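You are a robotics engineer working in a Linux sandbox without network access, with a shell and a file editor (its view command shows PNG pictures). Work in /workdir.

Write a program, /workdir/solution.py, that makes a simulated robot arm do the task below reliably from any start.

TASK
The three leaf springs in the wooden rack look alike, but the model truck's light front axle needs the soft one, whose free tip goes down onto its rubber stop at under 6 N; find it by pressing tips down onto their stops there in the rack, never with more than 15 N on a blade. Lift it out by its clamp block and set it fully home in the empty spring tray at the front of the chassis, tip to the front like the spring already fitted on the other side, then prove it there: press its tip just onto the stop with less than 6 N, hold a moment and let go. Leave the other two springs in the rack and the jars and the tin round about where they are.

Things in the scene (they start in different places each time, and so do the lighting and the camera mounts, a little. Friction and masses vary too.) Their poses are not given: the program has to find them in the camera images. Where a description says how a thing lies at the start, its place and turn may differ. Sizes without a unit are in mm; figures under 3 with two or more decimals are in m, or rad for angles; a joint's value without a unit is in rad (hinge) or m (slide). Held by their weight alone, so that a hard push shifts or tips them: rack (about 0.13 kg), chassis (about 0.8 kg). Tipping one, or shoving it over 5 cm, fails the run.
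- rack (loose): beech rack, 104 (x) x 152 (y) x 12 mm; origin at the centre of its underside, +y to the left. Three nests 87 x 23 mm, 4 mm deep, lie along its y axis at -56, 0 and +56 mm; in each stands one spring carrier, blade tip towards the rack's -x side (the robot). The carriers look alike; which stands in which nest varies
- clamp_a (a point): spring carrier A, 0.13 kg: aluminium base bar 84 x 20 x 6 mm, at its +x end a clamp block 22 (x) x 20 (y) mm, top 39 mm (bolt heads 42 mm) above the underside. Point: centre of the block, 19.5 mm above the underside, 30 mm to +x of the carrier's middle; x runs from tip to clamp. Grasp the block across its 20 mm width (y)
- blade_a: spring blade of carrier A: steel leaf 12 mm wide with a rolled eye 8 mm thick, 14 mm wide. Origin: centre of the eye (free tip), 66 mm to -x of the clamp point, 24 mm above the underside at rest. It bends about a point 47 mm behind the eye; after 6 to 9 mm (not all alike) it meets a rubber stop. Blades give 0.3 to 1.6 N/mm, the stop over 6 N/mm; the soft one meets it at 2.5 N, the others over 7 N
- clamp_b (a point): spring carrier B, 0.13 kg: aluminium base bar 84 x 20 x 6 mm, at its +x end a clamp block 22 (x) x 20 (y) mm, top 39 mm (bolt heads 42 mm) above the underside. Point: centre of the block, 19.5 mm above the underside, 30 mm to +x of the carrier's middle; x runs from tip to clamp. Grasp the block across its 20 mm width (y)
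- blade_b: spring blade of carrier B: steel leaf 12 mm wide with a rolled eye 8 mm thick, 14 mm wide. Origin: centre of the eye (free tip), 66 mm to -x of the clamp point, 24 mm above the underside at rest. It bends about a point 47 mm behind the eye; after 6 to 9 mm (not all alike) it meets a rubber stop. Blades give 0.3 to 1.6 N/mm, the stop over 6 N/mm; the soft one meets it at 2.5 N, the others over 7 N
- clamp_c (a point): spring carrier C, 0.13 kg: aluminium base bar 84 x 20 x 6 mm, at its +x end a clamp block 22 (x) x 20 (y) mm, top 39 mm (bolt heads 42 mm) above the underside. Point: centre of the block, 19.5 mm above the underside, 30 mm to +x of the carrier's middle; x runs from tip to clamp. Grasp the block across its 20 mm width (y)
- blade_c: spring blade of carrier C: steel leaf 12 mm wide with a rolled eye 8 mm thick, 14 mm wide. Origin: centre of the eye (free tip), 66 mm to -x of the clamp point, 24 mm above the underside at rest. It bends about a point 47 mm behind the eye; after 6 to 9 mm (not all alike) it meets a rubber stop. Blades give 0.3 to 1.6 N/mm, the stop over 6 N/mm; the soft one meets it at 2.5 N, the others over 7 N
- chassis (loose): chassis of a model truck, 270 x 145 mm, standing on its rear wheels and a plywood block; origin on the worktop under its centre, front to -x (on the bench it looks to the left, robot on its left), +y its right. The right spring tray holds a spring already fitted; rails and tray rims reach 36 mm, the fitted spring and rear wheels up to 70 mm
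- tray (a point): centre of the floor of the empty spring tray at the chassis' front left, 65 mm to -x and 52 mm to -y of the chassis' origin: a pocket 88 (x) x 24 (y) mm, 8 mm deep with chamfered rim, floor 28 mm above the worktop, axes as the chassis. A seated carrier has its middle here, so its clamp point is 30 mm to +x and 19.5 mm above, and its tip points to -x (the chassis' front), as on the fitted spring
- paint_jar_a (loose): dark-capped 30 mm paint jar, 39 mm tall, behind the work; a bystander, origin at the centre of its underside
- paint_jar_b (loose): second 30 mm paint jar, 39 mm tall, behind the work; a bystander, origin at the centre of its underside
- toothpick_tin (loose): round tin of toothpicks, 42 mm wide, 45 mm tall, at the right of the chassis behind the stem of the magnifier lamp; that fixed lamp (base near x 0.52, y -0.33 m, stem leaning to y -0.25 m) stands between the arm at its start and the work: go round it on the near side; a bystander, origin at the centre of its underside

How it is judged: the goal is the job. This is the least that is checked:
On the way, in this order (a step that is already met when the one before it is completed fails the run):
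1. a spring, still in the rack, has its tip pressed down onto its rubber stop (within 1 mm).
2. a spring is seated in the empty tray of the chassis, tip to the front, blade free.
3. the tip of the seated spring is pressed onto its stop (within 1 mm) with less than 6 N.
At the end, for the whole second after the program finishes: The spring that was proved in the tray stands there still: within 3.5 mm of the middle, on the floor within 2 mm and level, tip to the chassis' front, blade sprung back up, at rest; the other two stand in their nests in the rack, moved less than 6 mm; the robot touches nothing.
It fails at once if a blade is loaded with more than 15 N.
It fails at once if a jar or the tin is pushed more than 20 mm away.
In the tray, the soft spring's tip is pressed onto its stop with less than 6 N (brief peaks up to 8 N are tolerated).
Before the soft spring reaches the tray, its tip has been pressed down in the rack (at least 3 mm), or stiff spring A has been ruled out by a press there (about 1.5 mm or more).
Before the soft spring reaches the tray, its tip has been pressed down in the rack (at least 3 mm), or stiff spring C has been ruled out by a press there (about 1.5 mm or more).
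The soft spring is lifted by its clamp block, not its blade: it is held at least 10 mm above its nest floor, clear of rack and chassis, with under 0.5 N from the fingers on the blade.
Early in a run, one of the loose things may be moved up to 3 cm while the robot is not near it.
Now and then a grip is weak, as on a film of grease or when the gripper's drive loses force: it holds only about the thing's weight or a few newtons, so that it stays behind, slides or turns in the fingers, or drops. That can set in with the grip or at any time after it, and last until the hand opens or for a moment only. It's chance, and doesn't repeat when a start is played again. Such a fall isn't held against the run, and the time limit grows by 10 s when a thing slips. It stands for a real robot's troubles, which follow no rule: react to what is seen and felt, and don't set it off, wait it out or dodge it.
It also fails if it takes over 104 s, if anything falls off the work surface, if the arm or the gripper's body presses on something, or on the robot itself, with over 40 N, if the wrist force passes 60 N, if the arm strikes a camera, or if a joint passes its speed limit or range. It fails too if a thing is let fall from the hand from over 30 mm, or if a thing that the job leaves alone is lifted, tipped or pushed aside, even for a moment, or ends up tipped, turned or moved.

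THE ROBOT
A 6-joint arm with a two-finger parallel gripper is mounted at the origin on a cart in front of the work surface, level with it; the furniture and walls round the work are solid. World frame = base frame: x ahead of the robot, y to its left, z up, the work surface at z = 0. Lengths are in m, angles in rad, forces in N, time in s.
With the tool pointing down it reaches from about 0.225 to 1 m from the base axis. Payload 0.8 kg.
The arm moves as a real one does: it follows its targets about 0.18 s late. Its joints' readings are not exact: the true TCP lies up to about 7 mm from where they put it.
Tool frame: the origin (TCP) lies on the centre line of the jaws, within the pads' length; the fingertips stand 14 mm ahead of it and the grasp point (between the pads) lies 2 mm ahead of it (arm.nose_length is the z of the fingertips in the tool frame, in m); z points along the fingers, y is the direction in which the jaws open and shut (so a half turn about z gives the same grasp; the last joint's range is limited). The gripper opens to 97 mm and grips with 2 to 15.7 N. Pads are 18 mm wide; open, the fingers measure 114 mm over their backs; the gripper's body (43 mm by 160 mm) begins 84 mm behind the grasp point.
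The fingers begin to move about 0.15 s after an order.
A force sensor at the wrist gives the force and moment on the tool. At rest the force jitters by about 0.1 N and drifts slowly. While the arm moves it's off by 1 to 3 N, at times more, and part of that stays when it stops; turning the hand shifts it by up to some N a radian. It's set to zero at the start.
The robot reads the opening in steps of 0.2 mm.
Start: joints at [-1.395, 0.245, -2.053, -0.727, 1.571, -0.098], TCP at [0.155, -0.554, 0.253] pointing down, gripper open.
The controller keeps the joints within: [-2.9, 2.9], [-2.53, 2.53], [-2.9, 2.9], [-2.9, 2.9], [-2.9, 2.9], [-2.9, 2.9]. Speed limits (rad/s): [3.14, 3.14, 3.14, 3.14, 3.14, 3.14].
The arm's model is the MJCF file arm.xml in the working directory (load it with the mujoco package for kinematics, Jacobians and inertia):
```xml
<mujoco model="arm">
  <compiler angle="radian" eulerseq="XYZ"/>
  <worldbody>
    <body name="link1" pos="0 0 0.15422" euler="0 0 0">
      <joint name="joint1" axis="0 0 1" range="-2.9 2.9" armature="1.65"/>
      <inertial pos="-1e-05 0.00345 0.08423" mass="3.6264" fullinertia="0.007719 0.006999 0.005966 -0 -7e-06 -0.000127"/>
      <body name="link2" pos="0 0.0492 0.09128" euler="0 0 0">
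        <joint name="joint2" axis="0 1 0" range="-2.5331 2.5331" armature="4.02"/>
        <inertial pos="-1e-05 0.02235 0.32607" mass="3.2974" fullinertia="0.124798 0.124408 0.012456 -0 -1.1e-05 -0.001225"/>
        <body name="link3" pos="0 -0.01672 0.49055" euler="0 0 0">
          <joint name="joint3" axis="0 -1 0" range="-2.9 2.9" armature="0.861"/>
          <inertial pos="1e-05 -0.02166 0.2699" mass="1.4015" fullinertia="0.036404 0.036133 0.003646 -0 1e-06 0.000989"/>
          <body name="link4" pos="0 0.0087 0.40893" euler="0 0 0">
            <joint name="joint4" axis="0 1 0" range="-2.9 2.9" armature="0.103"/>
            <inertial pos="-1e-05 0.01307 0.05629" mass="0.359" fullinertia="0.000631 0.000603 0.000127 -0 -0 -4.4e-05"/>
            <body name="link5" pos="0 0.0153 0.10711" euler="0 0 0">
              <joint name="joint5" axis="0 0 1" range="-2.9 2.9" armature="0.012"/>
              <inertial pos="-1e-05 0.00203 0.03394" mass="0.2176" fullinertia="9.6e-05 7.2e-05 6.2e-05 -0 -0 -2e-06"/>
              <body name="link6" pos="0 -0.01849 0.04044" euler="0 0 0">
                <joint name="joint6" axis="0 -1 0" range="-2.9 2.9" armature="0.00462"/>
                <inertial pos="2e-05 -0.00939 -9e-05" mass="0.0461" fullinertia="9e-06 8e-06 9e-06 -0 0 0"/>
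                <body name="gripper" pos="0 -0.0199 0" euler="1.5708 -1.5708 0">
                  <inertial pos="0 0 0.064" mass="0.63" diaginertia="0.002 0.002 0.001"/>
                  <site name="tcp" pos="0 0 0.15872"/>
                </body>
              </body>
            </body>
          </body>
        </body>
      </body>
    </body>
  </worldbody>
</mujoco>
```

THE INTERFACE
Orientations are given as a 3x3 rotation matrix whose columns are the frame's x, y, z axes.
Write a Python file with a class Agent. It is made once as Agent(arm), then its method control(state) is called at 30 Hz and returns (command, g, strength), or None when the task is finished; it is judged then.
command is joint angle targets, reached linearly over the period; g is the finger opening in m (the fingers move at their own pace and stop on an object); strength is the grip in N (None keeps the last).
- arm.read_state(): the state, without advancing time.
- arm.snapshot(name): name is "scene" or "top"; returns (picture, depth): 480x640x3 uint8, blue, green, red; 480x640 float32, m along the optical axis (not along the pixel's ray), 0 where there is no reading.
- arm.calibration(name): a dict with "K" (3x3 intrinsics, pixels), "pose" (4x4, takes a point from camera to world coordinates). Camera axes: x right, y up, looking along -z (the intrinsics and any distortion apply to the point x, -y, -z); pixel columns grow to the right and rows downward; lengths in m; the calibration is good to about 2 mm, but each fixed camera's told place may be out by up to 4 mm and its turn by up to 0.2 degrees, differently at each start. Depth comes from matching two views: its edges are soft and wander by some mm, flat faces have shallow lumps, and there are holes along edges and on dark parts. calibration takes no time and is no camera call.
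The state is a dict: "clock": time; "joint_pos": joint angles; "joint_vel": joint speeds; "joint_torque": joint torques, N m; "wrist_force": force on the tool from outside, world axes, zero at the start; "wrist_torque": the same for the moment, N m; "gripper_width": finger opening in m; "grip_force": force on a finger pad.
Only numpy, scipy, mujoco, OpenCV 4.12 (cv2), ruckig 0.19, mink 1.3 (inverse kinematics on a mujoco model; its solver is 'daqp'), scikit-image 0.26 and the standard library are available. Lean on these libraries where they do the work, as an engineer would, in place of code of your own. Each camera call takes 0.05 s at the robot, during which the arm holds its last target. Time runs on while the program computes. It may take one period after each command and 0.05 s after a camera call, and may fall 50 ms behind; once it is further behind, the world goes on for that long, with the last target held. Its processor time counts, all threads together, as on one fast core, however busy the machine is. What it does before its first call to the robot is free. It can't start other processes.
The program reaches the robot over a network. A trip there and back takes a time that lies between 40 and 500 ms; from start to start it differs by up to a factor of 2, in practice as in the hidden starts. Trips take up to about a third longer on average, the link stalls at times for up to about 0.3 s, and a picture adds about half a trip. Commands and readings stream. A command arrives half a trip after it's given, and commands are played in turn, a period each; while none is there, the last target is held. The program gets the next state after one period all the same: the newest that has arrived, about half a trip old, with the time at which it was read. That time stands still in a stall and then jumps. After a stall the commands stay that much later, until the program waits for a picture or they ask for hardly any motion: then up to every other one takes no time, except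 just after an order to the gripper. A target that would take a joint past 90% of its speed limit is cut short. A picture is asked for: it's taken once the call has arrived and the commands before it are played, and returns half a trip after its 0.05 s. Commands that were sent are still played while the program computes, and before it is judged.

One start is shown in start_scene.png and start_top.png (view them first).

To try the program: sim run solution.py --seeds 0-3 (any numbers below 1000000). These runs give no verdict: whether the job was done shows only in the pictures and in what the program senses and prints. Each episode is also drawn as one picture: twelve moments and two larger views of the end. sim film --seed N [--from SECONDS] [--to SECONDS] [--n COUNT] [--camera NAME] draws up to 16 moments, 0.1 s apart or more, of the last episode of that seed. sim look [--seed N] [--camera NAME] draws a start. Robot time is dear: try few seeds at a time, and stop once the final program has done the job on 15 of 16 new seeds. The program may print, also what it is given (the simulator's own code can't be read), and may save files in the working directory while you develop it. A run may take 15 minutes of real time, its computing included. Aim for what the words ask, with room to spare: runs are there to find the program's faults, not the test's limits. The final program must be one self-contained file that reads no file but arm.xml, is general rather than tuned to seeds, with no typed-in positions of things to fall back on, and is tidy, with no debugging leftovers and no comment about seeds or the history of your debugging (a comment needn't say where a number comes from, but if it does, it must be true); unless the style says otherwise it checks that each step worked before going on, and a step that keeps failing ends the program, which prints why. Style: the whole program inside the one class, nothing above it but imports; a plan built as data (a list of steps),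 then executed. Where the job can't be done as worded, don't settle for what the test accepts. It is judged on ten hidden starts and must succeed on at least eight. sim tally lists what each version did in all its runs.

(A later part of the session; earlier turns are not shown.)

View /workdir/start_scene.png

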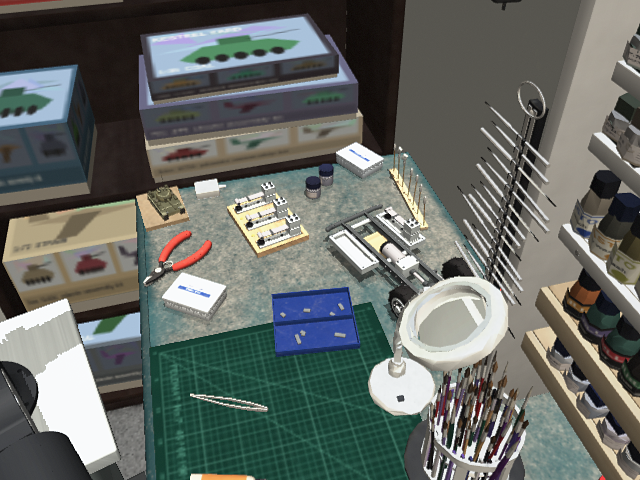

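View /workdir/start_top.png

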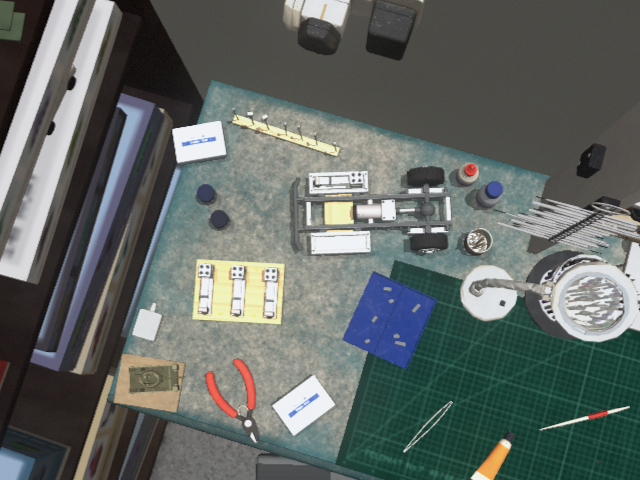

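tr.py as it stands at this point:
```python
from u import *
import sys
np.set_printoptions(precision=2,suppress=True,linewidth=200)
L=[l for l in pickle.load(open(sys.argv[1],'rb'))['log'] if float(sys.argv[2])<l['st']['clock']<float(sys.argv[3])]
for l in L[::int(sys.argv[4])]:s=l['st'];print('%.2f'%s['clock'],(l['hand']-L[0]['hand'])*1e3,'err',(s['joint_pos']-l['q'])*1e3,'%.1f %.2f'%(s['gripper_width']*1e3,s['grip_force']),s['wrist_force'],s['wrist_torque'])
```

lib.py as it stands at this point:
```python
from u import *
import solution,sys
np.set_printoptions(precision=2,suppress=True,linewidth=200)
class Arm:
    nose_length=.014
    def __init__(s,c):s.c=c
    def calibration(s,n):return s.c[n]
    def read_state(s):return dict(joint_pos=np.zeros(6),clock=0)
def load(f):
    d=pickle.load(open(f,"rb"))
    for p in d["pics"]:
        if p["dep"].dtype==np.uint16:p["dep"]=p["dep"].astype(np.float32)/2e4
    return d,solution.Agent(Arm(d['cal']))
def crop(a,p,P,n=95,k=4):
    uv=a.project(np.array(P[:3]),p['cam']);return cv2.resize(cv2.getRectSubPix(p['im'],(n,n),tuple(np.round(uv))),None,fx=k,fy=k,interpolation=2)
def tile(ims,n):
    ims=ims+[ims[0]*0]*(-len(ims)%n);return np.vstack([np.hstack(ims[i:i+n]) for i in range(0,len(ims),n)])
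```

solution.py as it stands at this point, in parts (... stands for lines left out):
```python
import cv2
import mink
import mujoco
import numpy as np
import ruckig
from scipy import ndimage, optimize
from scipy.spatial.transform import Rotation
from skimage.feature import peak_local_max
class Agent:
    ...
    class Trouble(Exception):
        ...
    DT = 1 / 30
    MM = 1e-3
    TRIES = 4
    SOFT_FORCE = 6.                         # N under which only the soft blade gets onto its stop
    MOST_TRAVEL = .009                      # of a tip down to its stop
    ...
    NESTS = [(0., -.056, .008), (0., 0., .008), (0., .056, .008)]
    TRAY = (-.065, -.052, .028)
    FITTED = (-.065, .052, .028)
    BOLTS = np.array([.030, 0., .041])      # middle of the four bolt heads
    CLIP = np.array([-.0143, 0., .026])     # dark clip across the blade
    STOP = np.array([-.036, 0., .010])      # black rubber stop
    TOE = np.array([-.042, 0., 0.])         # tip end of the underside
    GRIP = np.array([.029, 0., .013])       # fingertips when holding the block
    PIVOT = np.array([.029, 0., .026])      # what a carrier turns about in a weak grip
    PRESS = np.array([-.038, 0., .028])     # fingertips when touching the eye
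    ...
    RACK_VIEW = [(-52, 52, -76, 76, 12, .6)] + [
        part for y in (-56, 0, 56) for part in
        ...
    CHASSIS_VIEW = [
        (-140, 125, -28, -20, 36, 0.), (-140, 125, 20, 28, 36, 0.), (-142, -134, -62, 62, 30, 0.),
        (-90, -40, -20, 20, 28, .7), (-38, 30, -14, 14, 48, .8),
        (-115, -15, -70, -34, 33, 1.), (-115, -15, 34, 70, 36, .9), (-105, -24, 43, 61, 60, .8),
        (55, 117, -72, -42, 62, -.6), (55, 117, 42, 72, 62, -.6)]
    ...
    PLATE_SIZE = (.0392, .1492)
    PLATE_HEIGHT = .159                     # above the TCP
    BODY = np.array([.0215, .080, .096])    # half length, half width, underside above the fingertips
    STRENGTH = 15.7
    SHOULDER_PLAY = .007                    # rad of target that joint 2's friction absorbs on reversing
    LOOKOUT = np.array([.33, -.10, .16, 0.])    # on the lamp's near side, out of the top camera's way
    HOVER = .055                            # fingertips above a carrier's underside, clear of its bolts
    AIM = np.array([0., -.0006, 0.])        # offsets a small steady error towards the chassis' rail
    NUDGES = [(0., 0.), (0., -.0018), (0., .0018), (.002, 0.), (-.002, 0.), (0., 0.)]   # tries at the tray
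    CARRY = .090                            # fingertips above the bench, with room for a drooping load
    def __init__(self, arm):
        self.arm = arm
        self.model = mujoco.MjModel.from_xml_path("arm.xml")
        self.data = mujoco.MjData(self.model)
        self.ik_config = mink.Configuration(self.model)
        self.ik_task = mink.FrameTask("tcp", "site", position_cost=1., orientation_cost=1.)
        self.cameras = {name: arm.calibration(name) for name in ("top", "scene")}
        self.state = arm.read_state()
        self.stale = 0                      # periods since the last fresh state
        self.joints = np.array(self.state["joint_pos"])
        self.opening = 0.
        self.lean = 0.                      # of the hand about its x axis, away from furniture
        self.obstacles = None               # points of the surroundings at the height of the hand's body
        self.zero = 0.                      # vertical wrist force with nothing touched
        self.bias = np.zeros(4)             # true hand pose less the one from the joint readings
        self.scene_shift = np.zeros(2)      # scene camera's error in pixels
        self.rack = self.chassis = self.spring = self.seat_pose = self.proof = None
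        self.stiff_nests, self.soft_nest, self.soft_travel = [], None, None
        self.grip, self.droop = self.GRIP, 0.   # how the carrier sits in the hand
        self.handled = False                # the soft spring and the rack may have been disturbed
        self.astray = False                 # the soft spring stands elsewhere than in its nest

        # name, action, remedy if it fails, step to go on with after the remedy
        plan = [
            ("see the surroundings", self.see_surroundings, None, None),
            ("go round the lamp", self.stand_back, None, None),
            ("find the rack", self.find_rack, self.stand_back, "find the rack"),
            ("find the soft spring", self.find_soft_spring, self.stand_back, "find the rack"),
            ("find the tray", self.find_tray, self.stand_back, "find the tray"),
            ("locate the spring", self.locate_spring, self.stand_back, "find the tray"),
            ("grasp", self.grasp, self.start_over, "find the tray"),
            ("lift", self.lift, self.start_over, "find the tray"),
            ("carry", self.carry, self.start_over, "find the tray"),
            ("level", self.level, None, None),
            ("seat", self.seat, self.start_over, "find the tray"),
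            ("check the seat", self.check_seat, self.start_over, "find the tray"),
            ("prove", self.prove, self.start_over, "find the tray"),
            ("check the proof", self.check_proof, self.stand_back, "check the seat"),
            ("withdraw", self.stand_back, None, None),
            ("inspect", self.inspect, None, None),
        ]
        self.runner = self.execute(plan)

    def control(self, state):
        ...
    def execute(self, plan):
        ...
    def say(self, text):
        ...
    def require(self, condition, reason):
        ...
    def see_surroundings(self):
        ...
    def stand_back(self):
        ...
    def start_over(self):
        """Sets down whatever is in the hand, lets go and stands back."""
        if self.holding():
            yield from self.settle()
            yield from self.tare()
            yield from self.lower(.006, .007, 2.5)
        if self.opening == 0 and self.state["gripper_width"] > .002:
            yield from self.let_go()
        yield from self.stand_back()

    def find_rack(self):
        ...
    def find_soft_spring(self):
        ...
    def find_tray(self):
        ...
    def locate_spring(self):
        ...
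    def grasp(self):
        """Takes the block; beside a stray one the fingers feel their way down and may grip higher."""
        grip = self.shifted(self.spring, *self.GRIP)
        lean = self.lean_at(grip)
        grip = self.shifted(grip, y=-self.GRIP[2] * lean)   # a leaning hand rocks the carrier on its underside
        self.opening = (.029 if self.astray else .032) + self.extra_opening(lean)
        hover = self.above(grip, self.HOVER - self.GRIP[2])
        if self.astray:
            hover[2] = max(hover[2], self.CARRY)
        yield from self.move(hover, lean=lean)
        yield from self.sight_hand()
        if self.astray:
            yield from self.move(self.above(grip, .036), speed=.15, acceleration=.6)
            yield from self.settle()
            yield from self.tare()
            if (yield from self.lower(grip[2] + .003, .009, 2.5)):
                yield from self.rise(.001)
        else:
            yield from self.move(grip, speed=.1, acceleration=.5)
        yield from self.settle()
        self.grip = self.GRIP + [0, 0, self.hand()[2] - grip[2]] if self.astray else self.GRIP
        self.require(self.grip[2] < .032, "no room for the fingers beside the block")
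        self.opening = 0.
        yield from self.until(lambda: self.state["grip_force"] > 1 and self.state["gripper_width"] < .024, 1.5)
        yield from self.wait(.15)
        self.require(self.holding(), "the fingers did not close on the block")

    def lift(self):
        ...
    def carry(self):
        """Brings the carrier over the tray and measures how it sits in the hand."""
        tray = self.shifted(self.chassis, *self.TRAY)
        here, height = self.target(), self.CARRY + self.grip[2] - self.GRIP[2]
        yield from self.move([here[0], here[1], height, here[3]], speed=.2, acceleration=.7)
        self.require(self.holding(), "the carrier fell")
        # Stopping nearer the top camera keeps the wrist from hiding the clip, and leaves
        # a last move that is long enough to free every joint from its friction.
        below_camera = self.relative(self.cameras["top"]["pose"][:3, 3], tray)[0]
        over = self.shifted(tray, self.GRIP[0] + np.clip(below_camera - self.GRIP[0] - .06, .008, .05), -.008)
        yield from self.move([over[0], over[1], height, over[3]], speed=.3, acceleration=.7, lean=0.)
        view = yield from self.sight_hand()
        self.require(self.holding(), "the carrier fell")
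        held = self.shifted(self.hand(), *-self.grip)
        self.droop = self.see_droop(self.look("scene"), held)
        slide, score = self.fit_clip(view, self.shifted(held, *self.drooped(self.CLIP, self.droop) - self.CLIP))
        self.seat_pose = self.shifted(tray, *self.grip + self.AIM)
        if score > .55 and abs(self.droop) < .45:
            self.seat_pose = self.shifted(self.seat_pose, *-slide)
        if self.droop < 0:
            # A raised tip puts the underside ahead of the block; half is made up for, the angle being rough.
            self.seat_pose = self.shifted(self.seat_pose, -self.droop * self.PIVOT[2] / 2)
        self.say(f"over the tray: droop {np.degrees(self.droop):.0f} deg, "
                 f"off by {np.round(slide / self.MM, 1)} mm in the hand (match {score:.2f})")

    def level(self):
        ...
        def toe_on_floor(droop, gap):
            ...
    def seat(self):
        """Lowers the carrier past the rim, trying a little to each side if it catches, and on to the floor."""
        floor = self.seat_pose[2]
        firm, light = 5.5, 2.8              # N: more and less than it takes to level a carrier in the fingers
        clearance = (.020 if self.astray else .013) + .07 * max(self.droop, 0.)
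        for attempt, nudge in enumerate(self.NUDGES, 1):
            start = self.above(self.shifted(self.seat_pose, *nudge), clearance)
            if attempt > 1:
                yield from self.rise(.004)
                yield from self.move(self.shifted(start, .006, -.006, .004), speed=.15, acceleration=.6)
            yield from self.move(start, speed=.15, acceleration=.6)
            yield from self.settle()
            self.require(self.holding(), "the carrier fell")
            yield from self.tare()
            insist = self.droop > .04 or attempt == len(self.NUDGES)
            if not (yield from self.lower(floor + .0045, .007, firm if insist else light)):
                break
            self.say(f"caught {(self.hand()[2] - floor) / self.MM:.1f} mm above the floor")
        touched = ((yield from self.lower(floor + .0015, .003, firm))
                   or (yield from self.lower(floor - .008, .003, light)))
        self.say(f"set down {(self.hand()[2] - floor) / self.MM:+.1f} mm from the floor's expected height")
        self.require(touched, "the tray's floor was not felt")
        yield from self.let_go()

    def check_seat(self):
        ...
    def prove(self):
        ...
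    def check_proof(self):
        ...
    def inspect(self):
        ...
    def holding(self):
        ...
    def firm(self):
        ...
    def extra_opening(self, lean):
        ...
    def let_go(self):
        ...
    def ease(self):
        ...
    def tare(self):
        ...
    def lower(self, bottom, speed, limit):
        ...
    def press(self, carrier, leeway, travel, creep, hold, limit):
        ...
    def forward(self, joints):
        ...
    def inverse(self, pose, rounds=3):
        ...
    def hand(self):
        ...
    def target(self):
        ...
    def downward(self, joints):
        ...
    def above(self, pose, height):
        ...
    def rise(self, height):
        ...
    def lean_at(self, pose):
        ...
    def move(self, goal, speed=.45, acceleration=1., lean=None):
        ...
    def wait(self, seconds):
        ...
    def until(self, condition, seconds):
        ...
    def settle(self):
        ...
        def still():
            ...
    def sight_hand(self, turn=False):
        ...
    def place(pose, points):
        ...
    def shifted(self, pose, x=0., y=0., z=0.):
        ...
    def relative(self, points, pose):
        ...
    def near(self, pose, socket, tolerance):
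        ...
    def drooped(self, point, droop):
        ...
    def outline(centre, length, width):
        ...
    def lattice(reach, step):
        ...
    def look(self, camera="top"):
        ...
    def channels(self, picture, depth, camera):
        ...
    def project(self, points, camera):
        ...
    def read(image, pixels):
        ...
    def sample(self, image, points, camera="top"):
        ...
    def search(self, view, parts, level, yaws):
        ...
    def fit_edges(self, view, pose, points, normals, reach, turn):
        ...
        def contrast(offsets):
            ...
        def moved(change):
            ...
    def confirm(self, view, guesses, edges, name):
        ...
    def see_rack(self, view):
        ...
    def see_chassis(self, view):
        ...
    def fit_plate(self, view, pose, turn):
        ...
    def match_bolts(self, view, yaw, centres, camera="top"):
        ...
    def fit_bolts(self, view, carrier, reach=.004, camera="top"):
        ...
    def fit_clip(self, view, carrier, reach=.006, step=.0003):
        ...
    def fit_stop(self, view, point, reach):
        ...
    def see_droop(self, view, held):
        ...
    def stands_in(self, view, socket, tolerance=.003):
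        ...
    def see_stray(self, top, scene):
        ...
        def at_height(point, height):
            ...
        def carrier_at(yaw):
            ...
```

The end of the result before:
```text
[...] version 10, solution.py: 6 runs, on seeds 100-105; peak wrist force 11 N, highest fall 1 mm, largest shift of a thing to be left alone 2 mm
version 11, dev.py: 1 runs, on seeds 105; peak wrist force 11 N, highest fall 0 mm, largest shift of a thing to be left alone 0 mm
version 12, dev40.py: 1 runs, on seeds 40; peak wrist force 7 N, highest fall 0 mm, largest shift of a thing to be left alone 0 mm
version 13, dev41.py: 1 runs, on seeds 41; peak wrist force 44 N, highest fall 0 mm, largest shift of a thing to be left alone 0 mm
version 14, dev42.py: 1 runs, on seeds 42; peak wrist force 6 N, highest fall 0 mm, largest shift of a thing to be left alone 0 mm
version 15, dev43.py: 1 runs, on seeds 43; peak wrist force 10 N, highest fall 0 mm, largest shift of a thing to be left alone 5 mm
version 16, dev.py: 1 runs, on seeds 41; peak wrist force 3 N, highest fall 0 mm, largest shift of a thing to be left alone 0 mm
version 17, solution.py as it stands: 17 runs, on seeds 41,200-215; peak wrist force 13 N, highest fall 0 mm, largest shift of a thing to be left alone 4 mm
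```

```bash
cd /workdir; python tr.py old/run_24793935.pkl 9.6 15 3 | sed 's/err \[[^]]*\]//'; python - <<'E'
from lib import *
for f in('old/run_24793935.pkl','old/run_23933732.pkl','old/run_24147377.pkl'):
    d,a=load(f);print(f,[p['rack']*1e3 for p in (d['pics'][1],d['pics'][-1])])
E
```

```text
9.62 [0. 0. 0. 0.]  32.0 0.00 [-0.82 -0.08  0.03] [-0.01 -0.02 -0.01]
9.72 [ 0.02  0.   -0.    0.02]  32.0 0.00 [-0.72 -0.02  0.  ] [-0.01 -0.02 -0.01]
9.82 [-0.01 -0.01 -0.19 -0.  ]  32.0 0.00 [-0.63  0.1  -0.12] [-0.02 -0.01 -0.01]
9.92 [-0.39 -0.08 -1.66 -0.  ]  32.0 0.00 [-0.73  0.23 -0.24] [-0.02 -0.   -0.  ]
10.02 [ 0.27  0.06 -5.12  0.02]  32.0 0.00 [-0.48 -0.45  0.01] [-0.01 -0.02 -0.01]
10.12 [  0.83   0.18 -11.72   0.01]  32.0 0.00 [-0.04  0.28  0.46] [-0.01 -0.02 -0.  ]
10.22 [  1.     0.24 -21.67   0.06]  32.0 0.00 [-0.77 -0.25  0.14] [-0.01 -0.04 -0.  ]
10.31 [  0.85   0.18 -29.64   0.03]  32.0 0.00 [-1.23  0.38 -0.28] [-0.   -0.02 -0.  ]
10.41 [  0.47   0.08 -37.16  -0.02]  32.0 0.00 [-0.03  0.08  0.39] [-0.02 -0.01 -0.01]
10.50 [  0.34   0.08 -40.67   0.03]  32.0 0.00 [-0.42 -0.33 -0.4 ] [-0.02 -0.01 -0.  ]
10.62 [  0.67   0.14 -41.59   0.01]  32.0 0.00 [-0.56 -0.1  -0.11] [ 0.   -0.02  0.01]
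10.72 [  0.84   0.18 -41.52  -0.02]  32.0 0.00 [-0.56 -0.27 -0.17] [-0.   -0.02  0.  ]
10.82 [  0.91   0.19 -41.51  -0.  ]  32.0 0.00 [-0.55 -0.18 -0.05] [-0.01 -0.02  0.  ]
10.93 [  0.89   0.17 -41.61   0.46]  32.0 0.00 [-0.42 -0.12 -0.02] [-0.02 -0.01 -0.01]
11.02 [  0.84   0.19 -41.72   0.73]  32.0 0.00 [-0.33 -0.05 -0.01] [-0.01 -0.01 -0.01]
11.12 [  0.81   0.19 -41.79   0.88]  22.8 0.00 [-0.3  -0.02 -0.01] [-0.01 -0.01 -0.  ]
11.22 [  0.84   0.18 -41.77   1.15]  19.9 15.59 [-0.34 -0.06 -0.11] [-0.05 -0.03  0.01]
11.61 [  0.82   0.18 -41.79   1.36]  19.9 10.48 [-0.17  0.11 -0.11] [-0.02 -0.01 -0.  ]
11.71 [  0.85   0.15 -41.76   1.29]  19.9 10.48 [-0.2   0.1  -0.09] [-0.02 -0.01 -0.01]
11.79 [  0.87   0.19 -41.75   1.37]  19.9 10.48 [-0.29  0.02 -0.13] [-0.02 -0.02 -0.  ]
11.90 [  0.86   0.19 -41.76   1.36]  19.9 10.48 [-0.17  0.03 -0.13] [-0.02 -0.01 -0.01]
12.00 [  0.88   0.03 -41.76   1.04]  19.9 10.48 [-0.55  0.17 -0.5 ] [ 0.04  0.   -0.01]
12.10 [  1.01  -0.29 -41.77   0.45]  19.9 10.48 [-0.53  0.37  0.17] [ 0.03  0.01 -0.01]
12.21 [  1.01  -0.4  -42.31   0.23]  19.9 10.48 [-0.25  0.65  1.03] [ 0.06  0.   -0.02]
12.29 [  0.93  -0.43 -42.93   0.2 ]  19.9 10.48 [-0.25  0.55  0.82] [ 0.06 -0.01 -0.01]
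12.41 [  0.89  -0.47 -43.74   0.15]  19.9 10.48 [-0.41  0.72  1.12] [ 0.05  0.01 -0.02]
12.51 [  0.89  -0.46 -44.37   0.17]  19.9 10.48 [-0.63  0.75  1.22] [ 0.05  0.01 -0.01]
12.58 [  0.83  -0.47 -44.92   0.16]  19.9 10.48 [-0.97  0.55  1.13] [ 0.06 -0.01 -0.01]
12.71 [  0.83  -0.45 -45.72   0.2 ]  19.9 10.48 [-0.89  0.19  0.74] [ 0.07 -0.01  0.  ]
12.81 [  0.81  -0.47 -46.37   0.22]  19.9 10.48 [-0.74  0.39  0.64] [ 0.07 -0.01 -0.  ]
12.91 [  0.77  -0.46 -47.06   0.21]  19.9 10.48 [-0.63  0.5   0.84] [ 0.06 -0.   -0.  ]
12.99 [  0.74  -0.45 -47.65   0.24]  19.9 10.48 [-0.32  0.46  0.75] [ 0.06 -0.01 -0.01]
13.10 [  0.71  -0.47 -48.42   0.22]  19.9 10.48 [-0.71  0.38  0.78] [ 0.07 -0.   -0.  ]
13.21 [  0.71  -0.49 -49.15   0.18]  19.9 10.48 [-0.61  0.41  0.9 ] [ 0.07 -0.01 -0.01]
13.31 [  0.61  -0.5  -49.89   0.18]  19.9 10.48 [-0.8   0.73  1.24] [ 0.06  0.01 -0.  ]
13.39 [  0.58  -0.52 -50.48   0.2 ]  19.9 10.48 [-0.61  0.71  1.08] [ 0.06  0.01 -0.01]
13.51 [  0.69  -0.54 -51.16   0.16]  19.9 11.46 [-1.3   0.08  3.62] [-0.06  0.1  -0.02]
13.59 [  1.06  -0.47 -51.21   0.15]  19.9 11.15 [-1.31  0.03  6.84] [-0.13  0.12 -0.01]
13.70 [  1.55  -0.37 -51.22   0.22]  19.9 11.17 [-1.18  0.    9.98] [-0.15  0.15 -0.02]
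13.80 [  1.65  -0.39 -51.23   0.1 ]  19.9 10.56 [-0.78 -0.01  9.57] [-0.14  0.1  -0.02]
13.89 [  1.58   0.02 -51.22   0.2 ]  26.4 4.94 [-1.02  2.28 10.27] [ 0.24  0.15 -0.04]
13.99 [  1.59   0.07 -51.21   0.18]  29.6 5.05 [-1.33  3.14 10.11] [ 0.36  0.17 -0.05]
14.10 [  1.55   0.06 -51.24   0.23]  29.9 5.03 [-1.44  2.95 10.05] [ 0.31  0.15 -0.05]
14.21 [  1.55   0.08 -51.21   0.28]  29.9 5.07 [-1.72  3.33 10.28] [ 0.37  0.18 -0.05]
14.31 [  1.57   0.08 -51.21   0.23]  29.9 5.07 [-1.71  3.33 10.24] [ 0.37  0.18 -0.05]
14.40 [  1.51  -0.03 -51.15   0.23]  29.9 2.70 [0.36 2.11 5.39] [ 0.25 -0.2  -0.  ]
14.50 [  1.15  -0.28 -51.15   0.17]  30.0 2.38 [1.57 0.96 4.73] [ 0.06 -0.4   0.02]
14.60 [ -0.23  -0.66 -51.12   0.16]  30.0 0.23 [-0.01 -0.05  1.26] [-0.02 -0.09  0.01]
14.70 [ -0.65  -0.72 -49.25   0.21]  30.0 0.06 [-0.73 -0.12 -0.1 ] [-0.03 -0.03 -0.01]
14.80 [ -0.25  -0.66 -43.08   0.16]  30.0 0.01 [-0.14  0.13 -0.97] [-0.01 -0.02  0.  ]
14.89 [  0.47  -0.49 -33.55   0.17]  30.0 0.00 [-0.92 -0.   -0.23] [ 0.01 -0.02  0.01]
old/run_24793935.pkl [array([507.96, 162.86,   0.  , 288.08]), array([507.97, 158.81,   0.  , 256.48])]
old/run_23933732.pkl [array([489.12, 130.55,   0.  ,  88.73]), array([490.19, 127.4 ,   0.  ,  55.82])]
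old/run_24147377.pkl [array([ 483.24,   94.07,    0.  , -227.2 ]), array([ 483.27,   94.13,    0.  , -226.89])]
```

```bash
cd /workdir; python - <<'E'
s=open('solution.py').read()
def R(a,b):
    global s
    assert s.count(a)==1,a
    s=s.replace(a,b)
R('''        """Sets down whatever is in the hand, lets go and stands back."""''','''        """Sets down whatever is in the hand, lets go and stands back.

        A slippery grip feels no floor, so the hand goes no lower than the carrier needs to stand:
        fingers that slid down onto the rack would drag it along as they open.
        """''')
R("self.lower(.006, .007, 2.5)","self.lower(self.standing_height + .003, .007, 2.5)")
R('''        self.require(self.grip[2] < .032,''','''        self.standing_height = self.hand()[2]
        self.require(self.grip[2] < .032,''')
R('''speed=.3, acceleration=.7, lean=0.)
''','''speed=.3, acceleration=.7, lean=0.)
        self.standing_height = tray[2] + self.grip[2]
''')
R('''        self.handled = False ''','''        self.standing_height = None         # of the fingertips when the held carrier stands on what is below
        self.handled = False ''')
R('''        touched = ((yield from self.lower(floor + .0015, .003, firm))
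                   or (yield from self.lower(floor - .008, .003, light)))
        self.say(f"set down {(self.hand()[2] - floor) / self.MM:+.1f} mm from the floor's expected height")
        self.require(touched, "the tray's floor was not felt")
''','''        touched = ((yield from self.lower(floor + .0015, .003, firm))
                   or (yield from self.lower(floor - (.006 if self.astray else .0025), .003, light)))
        self.say(f"set down {(self.hand()[2] - floor) / self.MM:+.1f} mm from the floor's expected height, "
                 f"floor {'felt' if touched else 'not felt'}")
''')
open('solution.py','w').write(s)
E
head -6 inj.py > inj5.py; cat >> inj5.py <<'E'
    def lift(s):
        s.n=getattr(s,'n',0)+1
        yield from super().lift()
        s.require(s.n>2,'forced')
    def firm(s):
        return s.n>1 and super().firm()
E
mv data/run_* old/; cat solution.py dev_tail.py inj5.py > dev.py; sim run dev.py --seeds 43-44 | grep -v -e drawn -e stands_in; sim tally | tail -1; awk 'length>120' solution.py;  sim run solution.py --seeds 300-307 | grep -v -e drawn
```

```text
seed 43: ran (50.63 s, 1.13 s of it while the program computed)
  peaks (forces smoothed over 0.04 s; joint_speed as a share of its limit): {'wrist_N': 7.39, 'joint_speed': 0.74}
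  printed:
     11.9 s  'lift' failed: the grip is weak
     22.4 s  'lift' failed: forced
     38.0 s  over the tray: droop -2 deg, off by [-3.3  0.3] mm in the hand (match 0.82)
     42.7 s  set down -0.4 mm from the floor's expected height, floor felt
     48.9 s  the soft spring stands 1.1 mm from the middle of its place
     48.9 s  a stiff spring stands 0.0 mm from the middle of its place
     48.9 s  a stiff spring stands 0.4 mm from the middle of its place
     48.9 s  done
    data/run_25307661.pkl
seed 44: ran (52.89 s, 1.08 s of it while the program computed)
  peaks (forces smoothed over 0.04 s; joint_speed as a share of its limit): {'wrist_N': 6.2, 'joint_speed': 0.69}
  printed:
     12.8 s  'lift' failed: the grip is weak
     24.0 s  'lift' failed: forced
     40.5 s  over the tray: droop -2 deg, off by [-1.5  1.5] mm in the hand (match 0.86)
     44.7 s  set down -0.3 mm from the floor's expected height, floor felt
     51.1 s  the soft spring stands 0.7 mm from the middle of its place
     51.1 s  a stiff spring stands 1.3 mm from the middle of its place
     51.1 s  a stiff spring stands 0.8 mm from the middle of its place
     51.1 s  done
    data/run_25310342.pkl
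2 run
The program as it stands hasn't run.
seed 300: ran (82.86 s, 0.89 s of it while the program computed)
  peaks (forces smoothed over 0.04 s; joint_speed as a share of its limit): {'wrist_N': 11.26, 'joint_speed': 0.69}
  printed:
     14.8 s  blade of 0.92 N/mm, on its stop after 8.7 mm and 8.0 N, held with 9.9 N
     23.6 s  blade of 1.42 N/mm, on its stop after 6.8 mm and 9.7 N, held with 11.0 N
     32.1 s  blade of 0.33 N/mm, on its stop after 7.4 mm and 2.5 N, held with 4.7 N
     37.5 s  'lift' failed: the grip is weak
     48.0 s  'lift' failed: the carrier slipped in the fingers
     62.7 s  over the tray: droop -1 deg, off by [-1.5  1.8] mm in the hand (match 0.86)
     66.9 s  set down -0.3 mm from the floor's expected height, floor felt
     78.3 s  blade of 0.32 N/mm, on its stop after 7.5 mm and 2.4 N, held with 3.5 N
     81.3 s  the soft spring stands 0.3 mm from the middle of its place
     81.3 s  a stiff spring stands 1.6 mm from the middle of its place
     81.3 s  a stiff spring stands 1.2 mm from the middle of its place
     81.3 s  done
seed 301: ran (55.93 s, 0.48 s of it while the program computed)
  peaks (forces smoothed over 0.04 s; joint_speed as a share of its limit): {'wrist_N': 10.09, 'joint_speed': 0.7}
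  printed:
     15.1 s  blade of 0.91 N/mm, on its stop after 8.7 mm and 8.0 N, held with 9.9 N
     24.2 s  blade of 0.32 N/mm, on its stop after 7.5 mm and 2.4 N, held with 4.7 N
     35.3 s  over the tray: droop -1 deg, off by [-1.2  0.3] mm in the hand (match 0.89)
     39.4 s  set down -0.1 mm from the floor's expected height, floor felt
     51.1 s  blade of 0.32 N/mm, on its stop after 7.5 mm and 2.4 N, held with 3.6 N
     54.4 s  the soft spring stands 0.8 mm from the middle of its place
     54.4 s  a stiff spring stands 0.0 mm from the middle of its place
     54.4 s  a stiff spring stands 0.6 mm from the middle of its place
     54.4 s  done
seed 302: ran (52.93 s, 0.48 s of it while the program computed)
  peaks (forces smoothed over 0.04 s; joint_speed as a share of its limit): {'wrist_N': 11.56, 'joint_speed': 0.71}
  printed:
     13.2 s  blade of 1.43 N/mm, on its stop after 6.8 mm and 9.8 N, held with 11.3 N
     22.0 s  blade of 0.32 N/mm, on its stop after 7.5 mm and 2.4 N, held with 4.6 N
     32.3 s  over the tray: droop -1 deg, off by [-2.1  2.4] mm in the hand (match 0.85)
     36.6 s  set down -0.3 mm from the floor's expected height, floor felt
     48.1 s  blade of 0.32 N/mm, on its stop after 7.5 mm and 2.4 N, held with 3.7 N
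     51.4 s  the soft spring stands 0.2 mm from the middle of its place
     51.4 s  a stiff spring stands 0.4 mm from the middle of its place
     51.4 s  a stiff spring stands 0.7 mm from the middle of its place
     51.4 s  done
seed 303: ran (54.58 s, 0.47 s of it while the program computed)
  peaks (forces smoothed over 0.04 s; joint_speed as a share of its limit): {'wrist_N': 9.48, 'joint_speed': 0.69}
  printed:
     15.1 s  blade of 0.93 N/mm, on its stop after 8.7 mm and 8.1 N, held with 9.4 N
     24.1 s  blade of 0.32 N/mm, on its stop after 7.5 mm and 2.4 N, held with 4.2 N
     34.1 s  over the tray: droop -2 deg, off by [-1.8  0.6] mm in the hand (match 0.89)
     38.3 s  set down -0.2 mm from the floor's expected height, floor felt
     49.7 s  blade of 0.32 N/mm, on its stop after 7.5 mm and 2.4 N, held with 3.5 N
     53.0 s  the soft spring stands 1.4 mm from the middle of its place
     53.0 s  a stiff spring stands 0.6 mm from the middle of its place
     53.0 s  a stiff spring stands 1.0 mm from the middle of its place
     53.0 s  done
seed 304: ran (63.63 s, 0.49 s of it while the program computed)
  peaks (forces smoothed over 0.04 s; joint_speed as a share of its limit): {'wrist_N': 11.7, 'joint_speed': 0.68}
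  printed:
     13.2 s  blade of 1.42 N/mm, on its stop after 6.8 mm and 9.7 N, held with 11.3 N
     24.0 s  blade of 0.92 N/mm, on its stop after 8.7 mm and 8.0 N, held with 9.9 N
     33.0 s  blade of 0.32 N/mm, on its stop after 7.5 mm and 2.4 N, held with 4.4 N
     43.1 s  over the tray: droop -1 deg, off by [-1.8  1.2] mm in the hand (match 0.87)
     47.5 s  set down -0.6 mm from the floor's expected height, floor felt
     58.8 s  blade of 0.32 N/mm, on its stop after 7.5 mm and 2.4 N, held with 3.2 N
     62.1 s  the soft spring stands 0.8 mm from the middle of its place
     62.1 s  a stiff spring stands 1.3 mm from the middle of its place
     62.1 s  a stiff spring stands 1.7 mm from the middle of its place
     62.1 s  done
seed 305: ran (54.1 s, 0.45 s of it while the program computed)
  peaks (forces smoothed over 0.04 s; joint_speed as a share of its limit): {'wrist_N': 11.02, 'joint_speed': 0.73}
  printed:
     13.8 s  blade of 1.42 N/mm, on its stop after 6.8 mm and 9.7 N, held with 10.7 N
     23.1 s  blade of 0.32 N/mm, on its stop after 7.5 mm and 2.4 N, held with 5.0 N
     34.1 s  over the tray: droop -3 deg, off by [-2.1 -0. ] mm in the hand (match 0.88)
     38.4 s  set down -0.6 mm from the floor's expected height, floor felt
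     49.2 s  blade of 0.32 N/mm, on its stop after 7.5 mm and 2.4 N, held with 3.5 N
     52.5 s  the soft spring stands 1.6 mm from the middle of its place
     52.5 s  a stiff spring stands 1.0 mm from the middle of its place
     52.5 s  a stiff spring stands 0.6 mm from the middle of its place
     52.5 s  done
seed 306: ran (46.94 s, 0.5 s of it while the program computed)
  peaks (forces smoothed over 0.04 s; joint_speed as a share of its limit): {'wrist_N': 6.73, 'joint_speed': 0.69}
  printed:
     13.8 s  blade of 0.32 N/mm, on its stop after 7.5 mm and 2.4 N, held with 4.7 N
     25.3 s  over the tray: droop -3 deg, off by [-2.1  0.9] mm in the hand (match 0.84)
     30.0 s  set down -1.0 mm from the floor's expected height, floor felt
     42.0 s  blade of 0.32 N/mm, on its stop after 7.5 mm and 2.4 N, held with 3.6 N
     45.3 s  the soft spring stands 0.6 mm from the middle of its place
     45.3 s  a stiff spring stands 1.2 mm from the middle of its place
     45.3 s  a stiff spring stands 0.4 mm from the middle of its place
     45.3 s  done
seed 307: ran (65.75 s, 0.47 s of it while the program computed)
  peaks (forces smoothed over 0.04 s; joint_speed as a share of its limit): {'wrist_N': 11.81, 'joint_speed': 0.71}
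  printed:
     13.6 s  blade of 1.42 N/mm, on its stop after 6.8 mm and 9.7 N, held with 11.6 N
     25.1 s  blade of 0.91 N/mm, on its stop after 8.7 mm and 8.0 N, held with 10.1 N
     34.5 s  blade of 0.32 N/mm, on its stop after 7.5 mm and 2.4 N, held with 4.5 N
     45.2 s  over the tray: droop -1 deg, off by [-2.4  2.1] mm in the hand (match 0.88)
     49.5 s  set down -0.4 mm from the floor's expected height, floor felt
     60.9 s  blade of 0.32 N/mm, on its stop after 7.5 mm and 2.4 N, held with 3.6 N
     64.2 s  the soft spring stands 0.3 mm from the middle of its place
     64.2 s  a stiff spring stands 0.6 mm from the middle of its place
     64.2 s  a stiff spring stands 1.3 mm from the middle of its place
     64.2 s  done
8 run
```

```bash
cd /workdir; sim run solution.py --seeds 308-315; sim tally | tail -3
```

```text
seed 308: ran (54.88 s, 0.49 s of it while the program computed)
  peaks (forces smoothed over 0.04 s; joint_speed as a share of its limit): {'wrist_N': 9.7, 'joint_speed': 0.67}
  printed:
     15.6 s  blade of 0.92 N/mm, on its stop after 8.7 mm and 8.0 N, held with 9.6 N
     24.5 s  blade of 0.32 N/mm, on its stop after 7.5 mm and 2.4 N, held with 4.6 N
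     34.5 s  over the tray: droop -2 deg, off by [-2.7  1.2] mm in the hand (match 0.89)
     38.8 s  set down -0.2 mm from the floor's expected height, floor felt
     50.1 s  blade of 0.32 N/mm, on its stop after 7.5 mm and 2.4 N, held with 3.4 N
     53.3 s  the soft spring stands 0.6 mm from the middle of its place
     53.3 s  a stiff spring stands 0.4 mm from the middle of its place
     53.3 s  a stiff spring stands 1.2 mm from the middle of its place
     53.3 s  done
seed 309: ran (51.05 s, 0.47 s of it while the program computed)
  peaks (forces smoothed over 0.04 s; joint_speed as a share of its limit): {'wrist_N': 11.31, 'joint_speed': 0.68}
  printed:
     13.0 s  blade of 1.42 N/mm, on its stop after 6.8 mm and 9.7 N, held with 11.1 N
     21.6 s  blade of 0.32 N/mm, on its stop after 7.5 mm and 2.4 N, held with 4.2 N
     31.1 s  over the tray: droop -3 deg, off by [-2.4  0.9] mm in the hand (match 0.69)
     35.4 s  set down -0.3 mm from the floor's expected height, floor felt
     46.2 s  blade of 0.32 N/mm, on its stop after 7.5 mm and 2.4 N, held with 3.3 N
     49.5 s  the soft spring stands 1.4 mm from the middle of its place
     49.5 s  a stiff spring stands 0.4 mm from the middle of its place
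     49.5 s  a stiff spring stands 0.6 mm from the middle of its place
     49.5 s  done
seed 310: ran (64.34 s, 0.45 s of it while the program computed)
  peaks (forces smoothed over 0.04 s; joint_speed as a share of its limit): {'wrist_N': 11.58, 'joint_speed': 0.68}
  printed:
     13.7 s  blade of 1.42 N/mm, on its stop after 6.8 mm and 9.7 N, held with 11.3 N
     24.8 s  blade of 0.92 N/mm, on its stop after 8.7 mm and 8.0 N, held with 9.8 N
     33.6 s  blade of 0.32 N/mm, on its stop after 7.5 mm and 2.4 N, held with 4.6 N
     43.7 s  over the tray: droop -3 deg, off by [-1.8  0.3] mm in the hand (match 0.91)
     48.1 s  set down -0.6 mm from the floor's expected height, floor felt
     59.5 s  blade of 0.32 N/mm, on its stop after 7.5 mm and 2.4 N, held with 3.4 N
     62.8 s  the soft spring stands 1.2 mm from the middle of its place
     62.8 s  a stiff spring stands 0.2 mm from the middle of its place
     62.8 s  a stiff spring stands 0.8 mm from the middle of its place
     62.8 s  done
seed 311: ran (55.65 s, 0.47 s of it while the program computed)
  peaks (forces smoothed over 0.04 s; joint_speed as a share of its limit): {'wrist_N': 9.94, 'joint_speed': 0.7}
  printed:
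     15.5 s  blade of 0.91 N/mm, on its stop after 8.7 mm and 8.0 N, held with 9.8 N
     24.7 s  blade of 0.32 N/mm, on its stop after 7.5 mm and 2.4 N, held with 4.3 N
     35.2 s  over the tray: droop -1 deg, off by [-3.   1.5] mm in the hand (match 0.82)
     39.4 s  set down -0.1 mm from the floor's expected height, floor felt
     50.8 s  blade of 0.32 N/mm, on its stop after 7.5 mm and 2.4 N, held with 3.7 N
     54.1 s  the soft spring stands 0.6 mm from the middle of its place
     54.1 s  a stiff spring stands 1.4 mm from the middle of its place
     54.1 s  a stiff spring stands 1.3 mm from the middle of its place
     54.1 s  done
seed 312: ran (53.96 s, 0.51 s of it while the program computed)
  peaks (forces smoothed over 0.04 s; joint_speed as a share of its limit): {'wrist_N': 11.58, 'joint_speed': 0.74}
  printed:
     13.7 s  blade of 1.43 N/mm, on its stop after 6.8 mm and 9.7 N, held with 11.4 N
     22.9 s  blade of 0.32 N/mm, on its stop after 7.6 mm and 2.4 N, held with 4.9 N
     33.1 s  over the tray: droop -1 deg, off by [-1.5  0.9] mm in the hand (match 0.88)
     37.6 s  set down -0.8 mm from the floor's expected height, floor felt
     48.9 s  blade of 0.32 N/mm, on its stop after 7.5 mm and 2.4 N, held with 3.5 N
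     52.4 s  the soft spring stands 0.7 mm from the middle of its place
     52.4 s  a stiff spring stands 0.9 mm from the middle of its place
     52.4 s  a stiff spring stands 0.6 mm from the middle of its place
     52.4 s  done
seed 313: ran (56.23 s, 0.48 s of it while the program computed)
  peaks (forces smoothed over 0.04 s; joint_speed as a share of its limit): {'wrist_N': 10.02, 'joint_speed': 0.65}
  printed:
     15.8 s  blade of 0.91 N/mm, on its stop after 8.7 mm and 8.0 N, held with 9.8 N
     25.1 s  blade of 0.32 N/mm, on its stop after 7.5 mm and 2.4 N, held with 4.8 N
     36.0 s  over the tray: droop -1 deg, off by [-2.4  1.2] mm in the hand (match 0.86)
     40.1 s  set down +0.1 mm from the floor's expected height, floor felt
     51.4 s  blade of 0.32 N/mm, on its stop after 7.5 mm and 2.4 N, held with 3.7 N
     54.7 s  the soft spring stands 1.0 mm from the middle of its place
     54.7 s  a stiff spring stands 1.1 mm from the middle of its place
     54.7 s  a stiff spring stands 0.3 mm from the middle of its place
     54.7 s  done
seed 314: ran (43.87 s, 0.5 s of it while the program computed)
  peaks (forces smoothed over 0.04 s; joint_speed as a share of its limit): {'wrist_N': 5.78, 'joint_speed': 0.72}
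  printed:
     13.5 s  blade of 0.33 N/mm, on its stop after 7.5 mm and 2.4 N, held with 4.5 N
     24.0 s  over the tray: droop -2 deg, off by [-1.8  1.8] mm in the hand (match 0.81)
     28.3 s  set down -0.5 mm from the floor's expected height, floor felt
     39.0 s  blade of 0.32 N/mm, on its stop after 7.6 mm and 2.4 N, held with 5.4 N
     42.3 s  the soft spring stands 0.4 mm from the middle of its place
     42.3 s  a stiff spring stands 0.6 mm from the middle of its place
     42.3 s  a stiff spring stands 1.3 mm from the middle of its place
     42.3 s  done
seed 315: ran (63.73 s, 0.45 s of it while the program computed)
  peaks (forces smoothed over 0.04 s; joint_speed as a share of its limit): {'wrist_N': 11.4, 'joint_speed': 0.7}
  printed:
     15.4 s  blade of 0.92 N/mm, on its stop after 8.7 mm and 8.0 N, held with 9.8 N
     24.5 s  blade of 1.42 N/mm, on its stop after 6.8 mm and 9.7 N, held with 11.3 N
     33.5 s  blade of 0.32 N/mm, on its stop after 7.5 mm and 2.4 N, held with 4.9 N
     43.8 s  over the tray: droop -1 deg, off by [-0.3 -0.6] mm in the hand (match 0.73)
     48.1 s  set down -0.6 mm from the floor's expected height, floor felt
     58.9 s  blade of 0.32 N/mm, on its stop after 7.5 mm and 2.4 N, held with 3.3 N
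     62.2 s  the soft spring stands 1.6 mm from the middle of its place
     62.2 s  a stiff spring stands 0.7 mm from the middle of its place
     62.2 s  a stiff spring stands 0.4 mm from the middle of its place
     62.2 s  done
seed 308 drawn, picture: /workdir/pics/film_88_308.png
seed 309 drawn, picture: /workdir/pics/film_88_309.png
seed 310 drawn, picture: /workdir/pics/film_88_310.png
seed 311 drawn, picture: /workdir/pics/film_88_311.png
seed 312 drawn, picture: /workdir/pics/film_88_312.png
seed 313 drawn, picture: /workdir/pics/film_88_313.png
seed 314 drawn, picture: /workdir/pics/film_88_314.png
seed 315 drawn, picture: /workdir/pics/film_88_315.png
8 run
version 17, solution.py: 17 runs, on seeds 41,200-215; peak wrist force 13 N, highest fall 0 mm, largest shift of a thing to be left alone 4 mm
version 18, dev.py: 2 runs, on seeds 43-44; peak wrist force 7 N, highest fall 0 mm, largest shift of a thing to be left alone 3 mm
version 19, solution.py as it stands: 16 runs, on seeds 300-315; peak wrist force 12 N, highest fall 0 mm, largest shift of a thing to be left alone 1 mm
```

View /workdir/pics/film_88_314.png

```bash
cd /workdir; rm -rf old oldcap data __pycache__ v*.py inj*.py dev*.py core.py exp.py t1.py cap.py pl.py pw.py tr.py u.py lib.py; ls; sim tally | tail -1
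```

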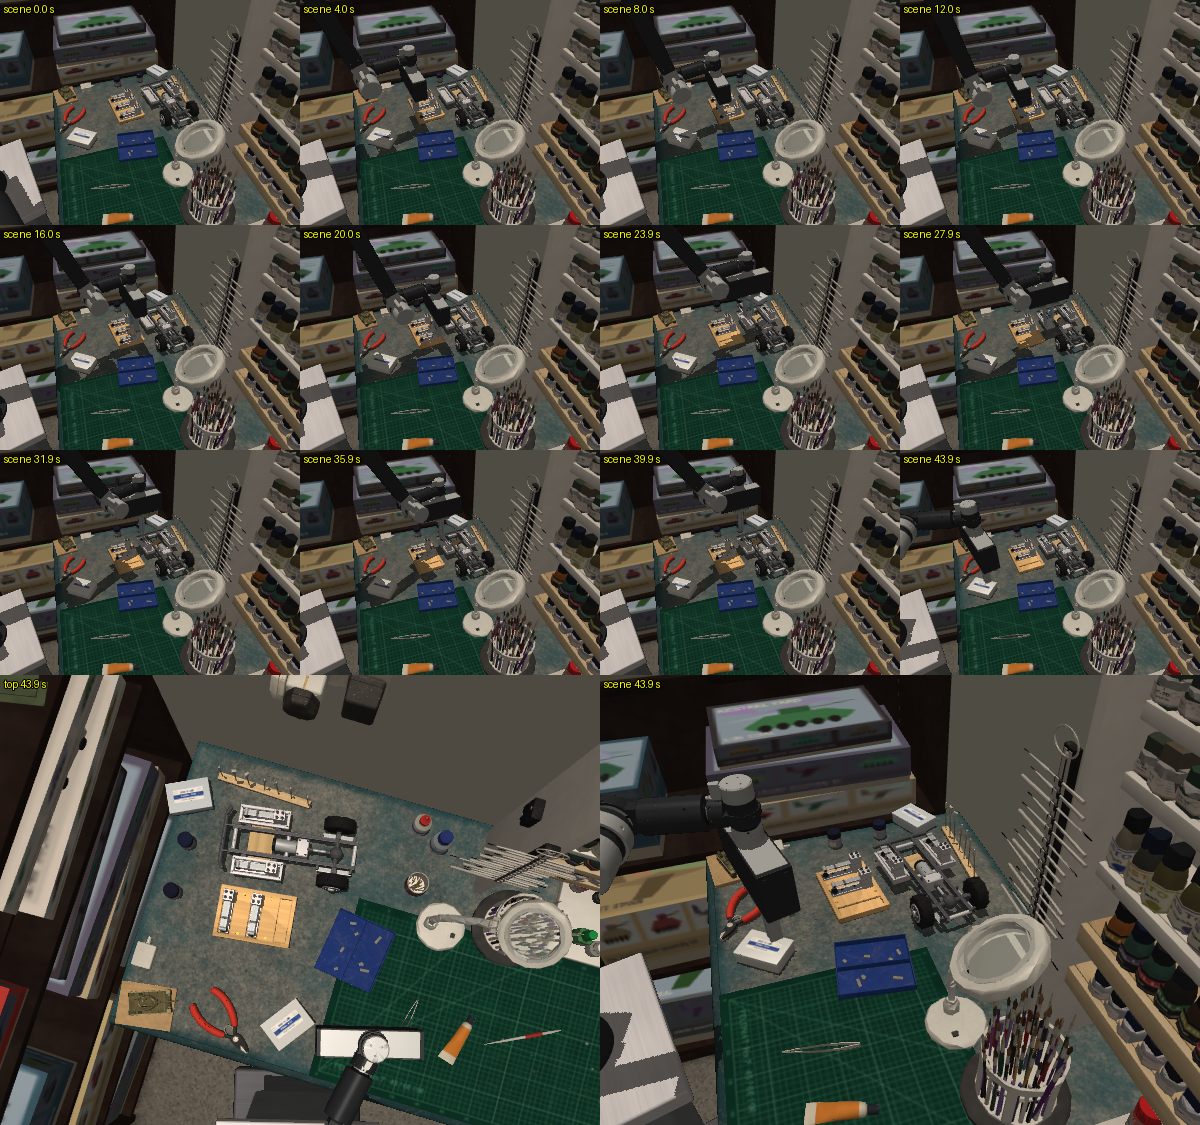

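```text
arm.xml
pics
solution.py
start_scene.png
start_top.png
version 19, solution.py as it stands: 16 runs, on seeds 300-315; peak wrist force 12 N, highest fall 0 mm, largest shift of a thing to be left alone 1 mm
```

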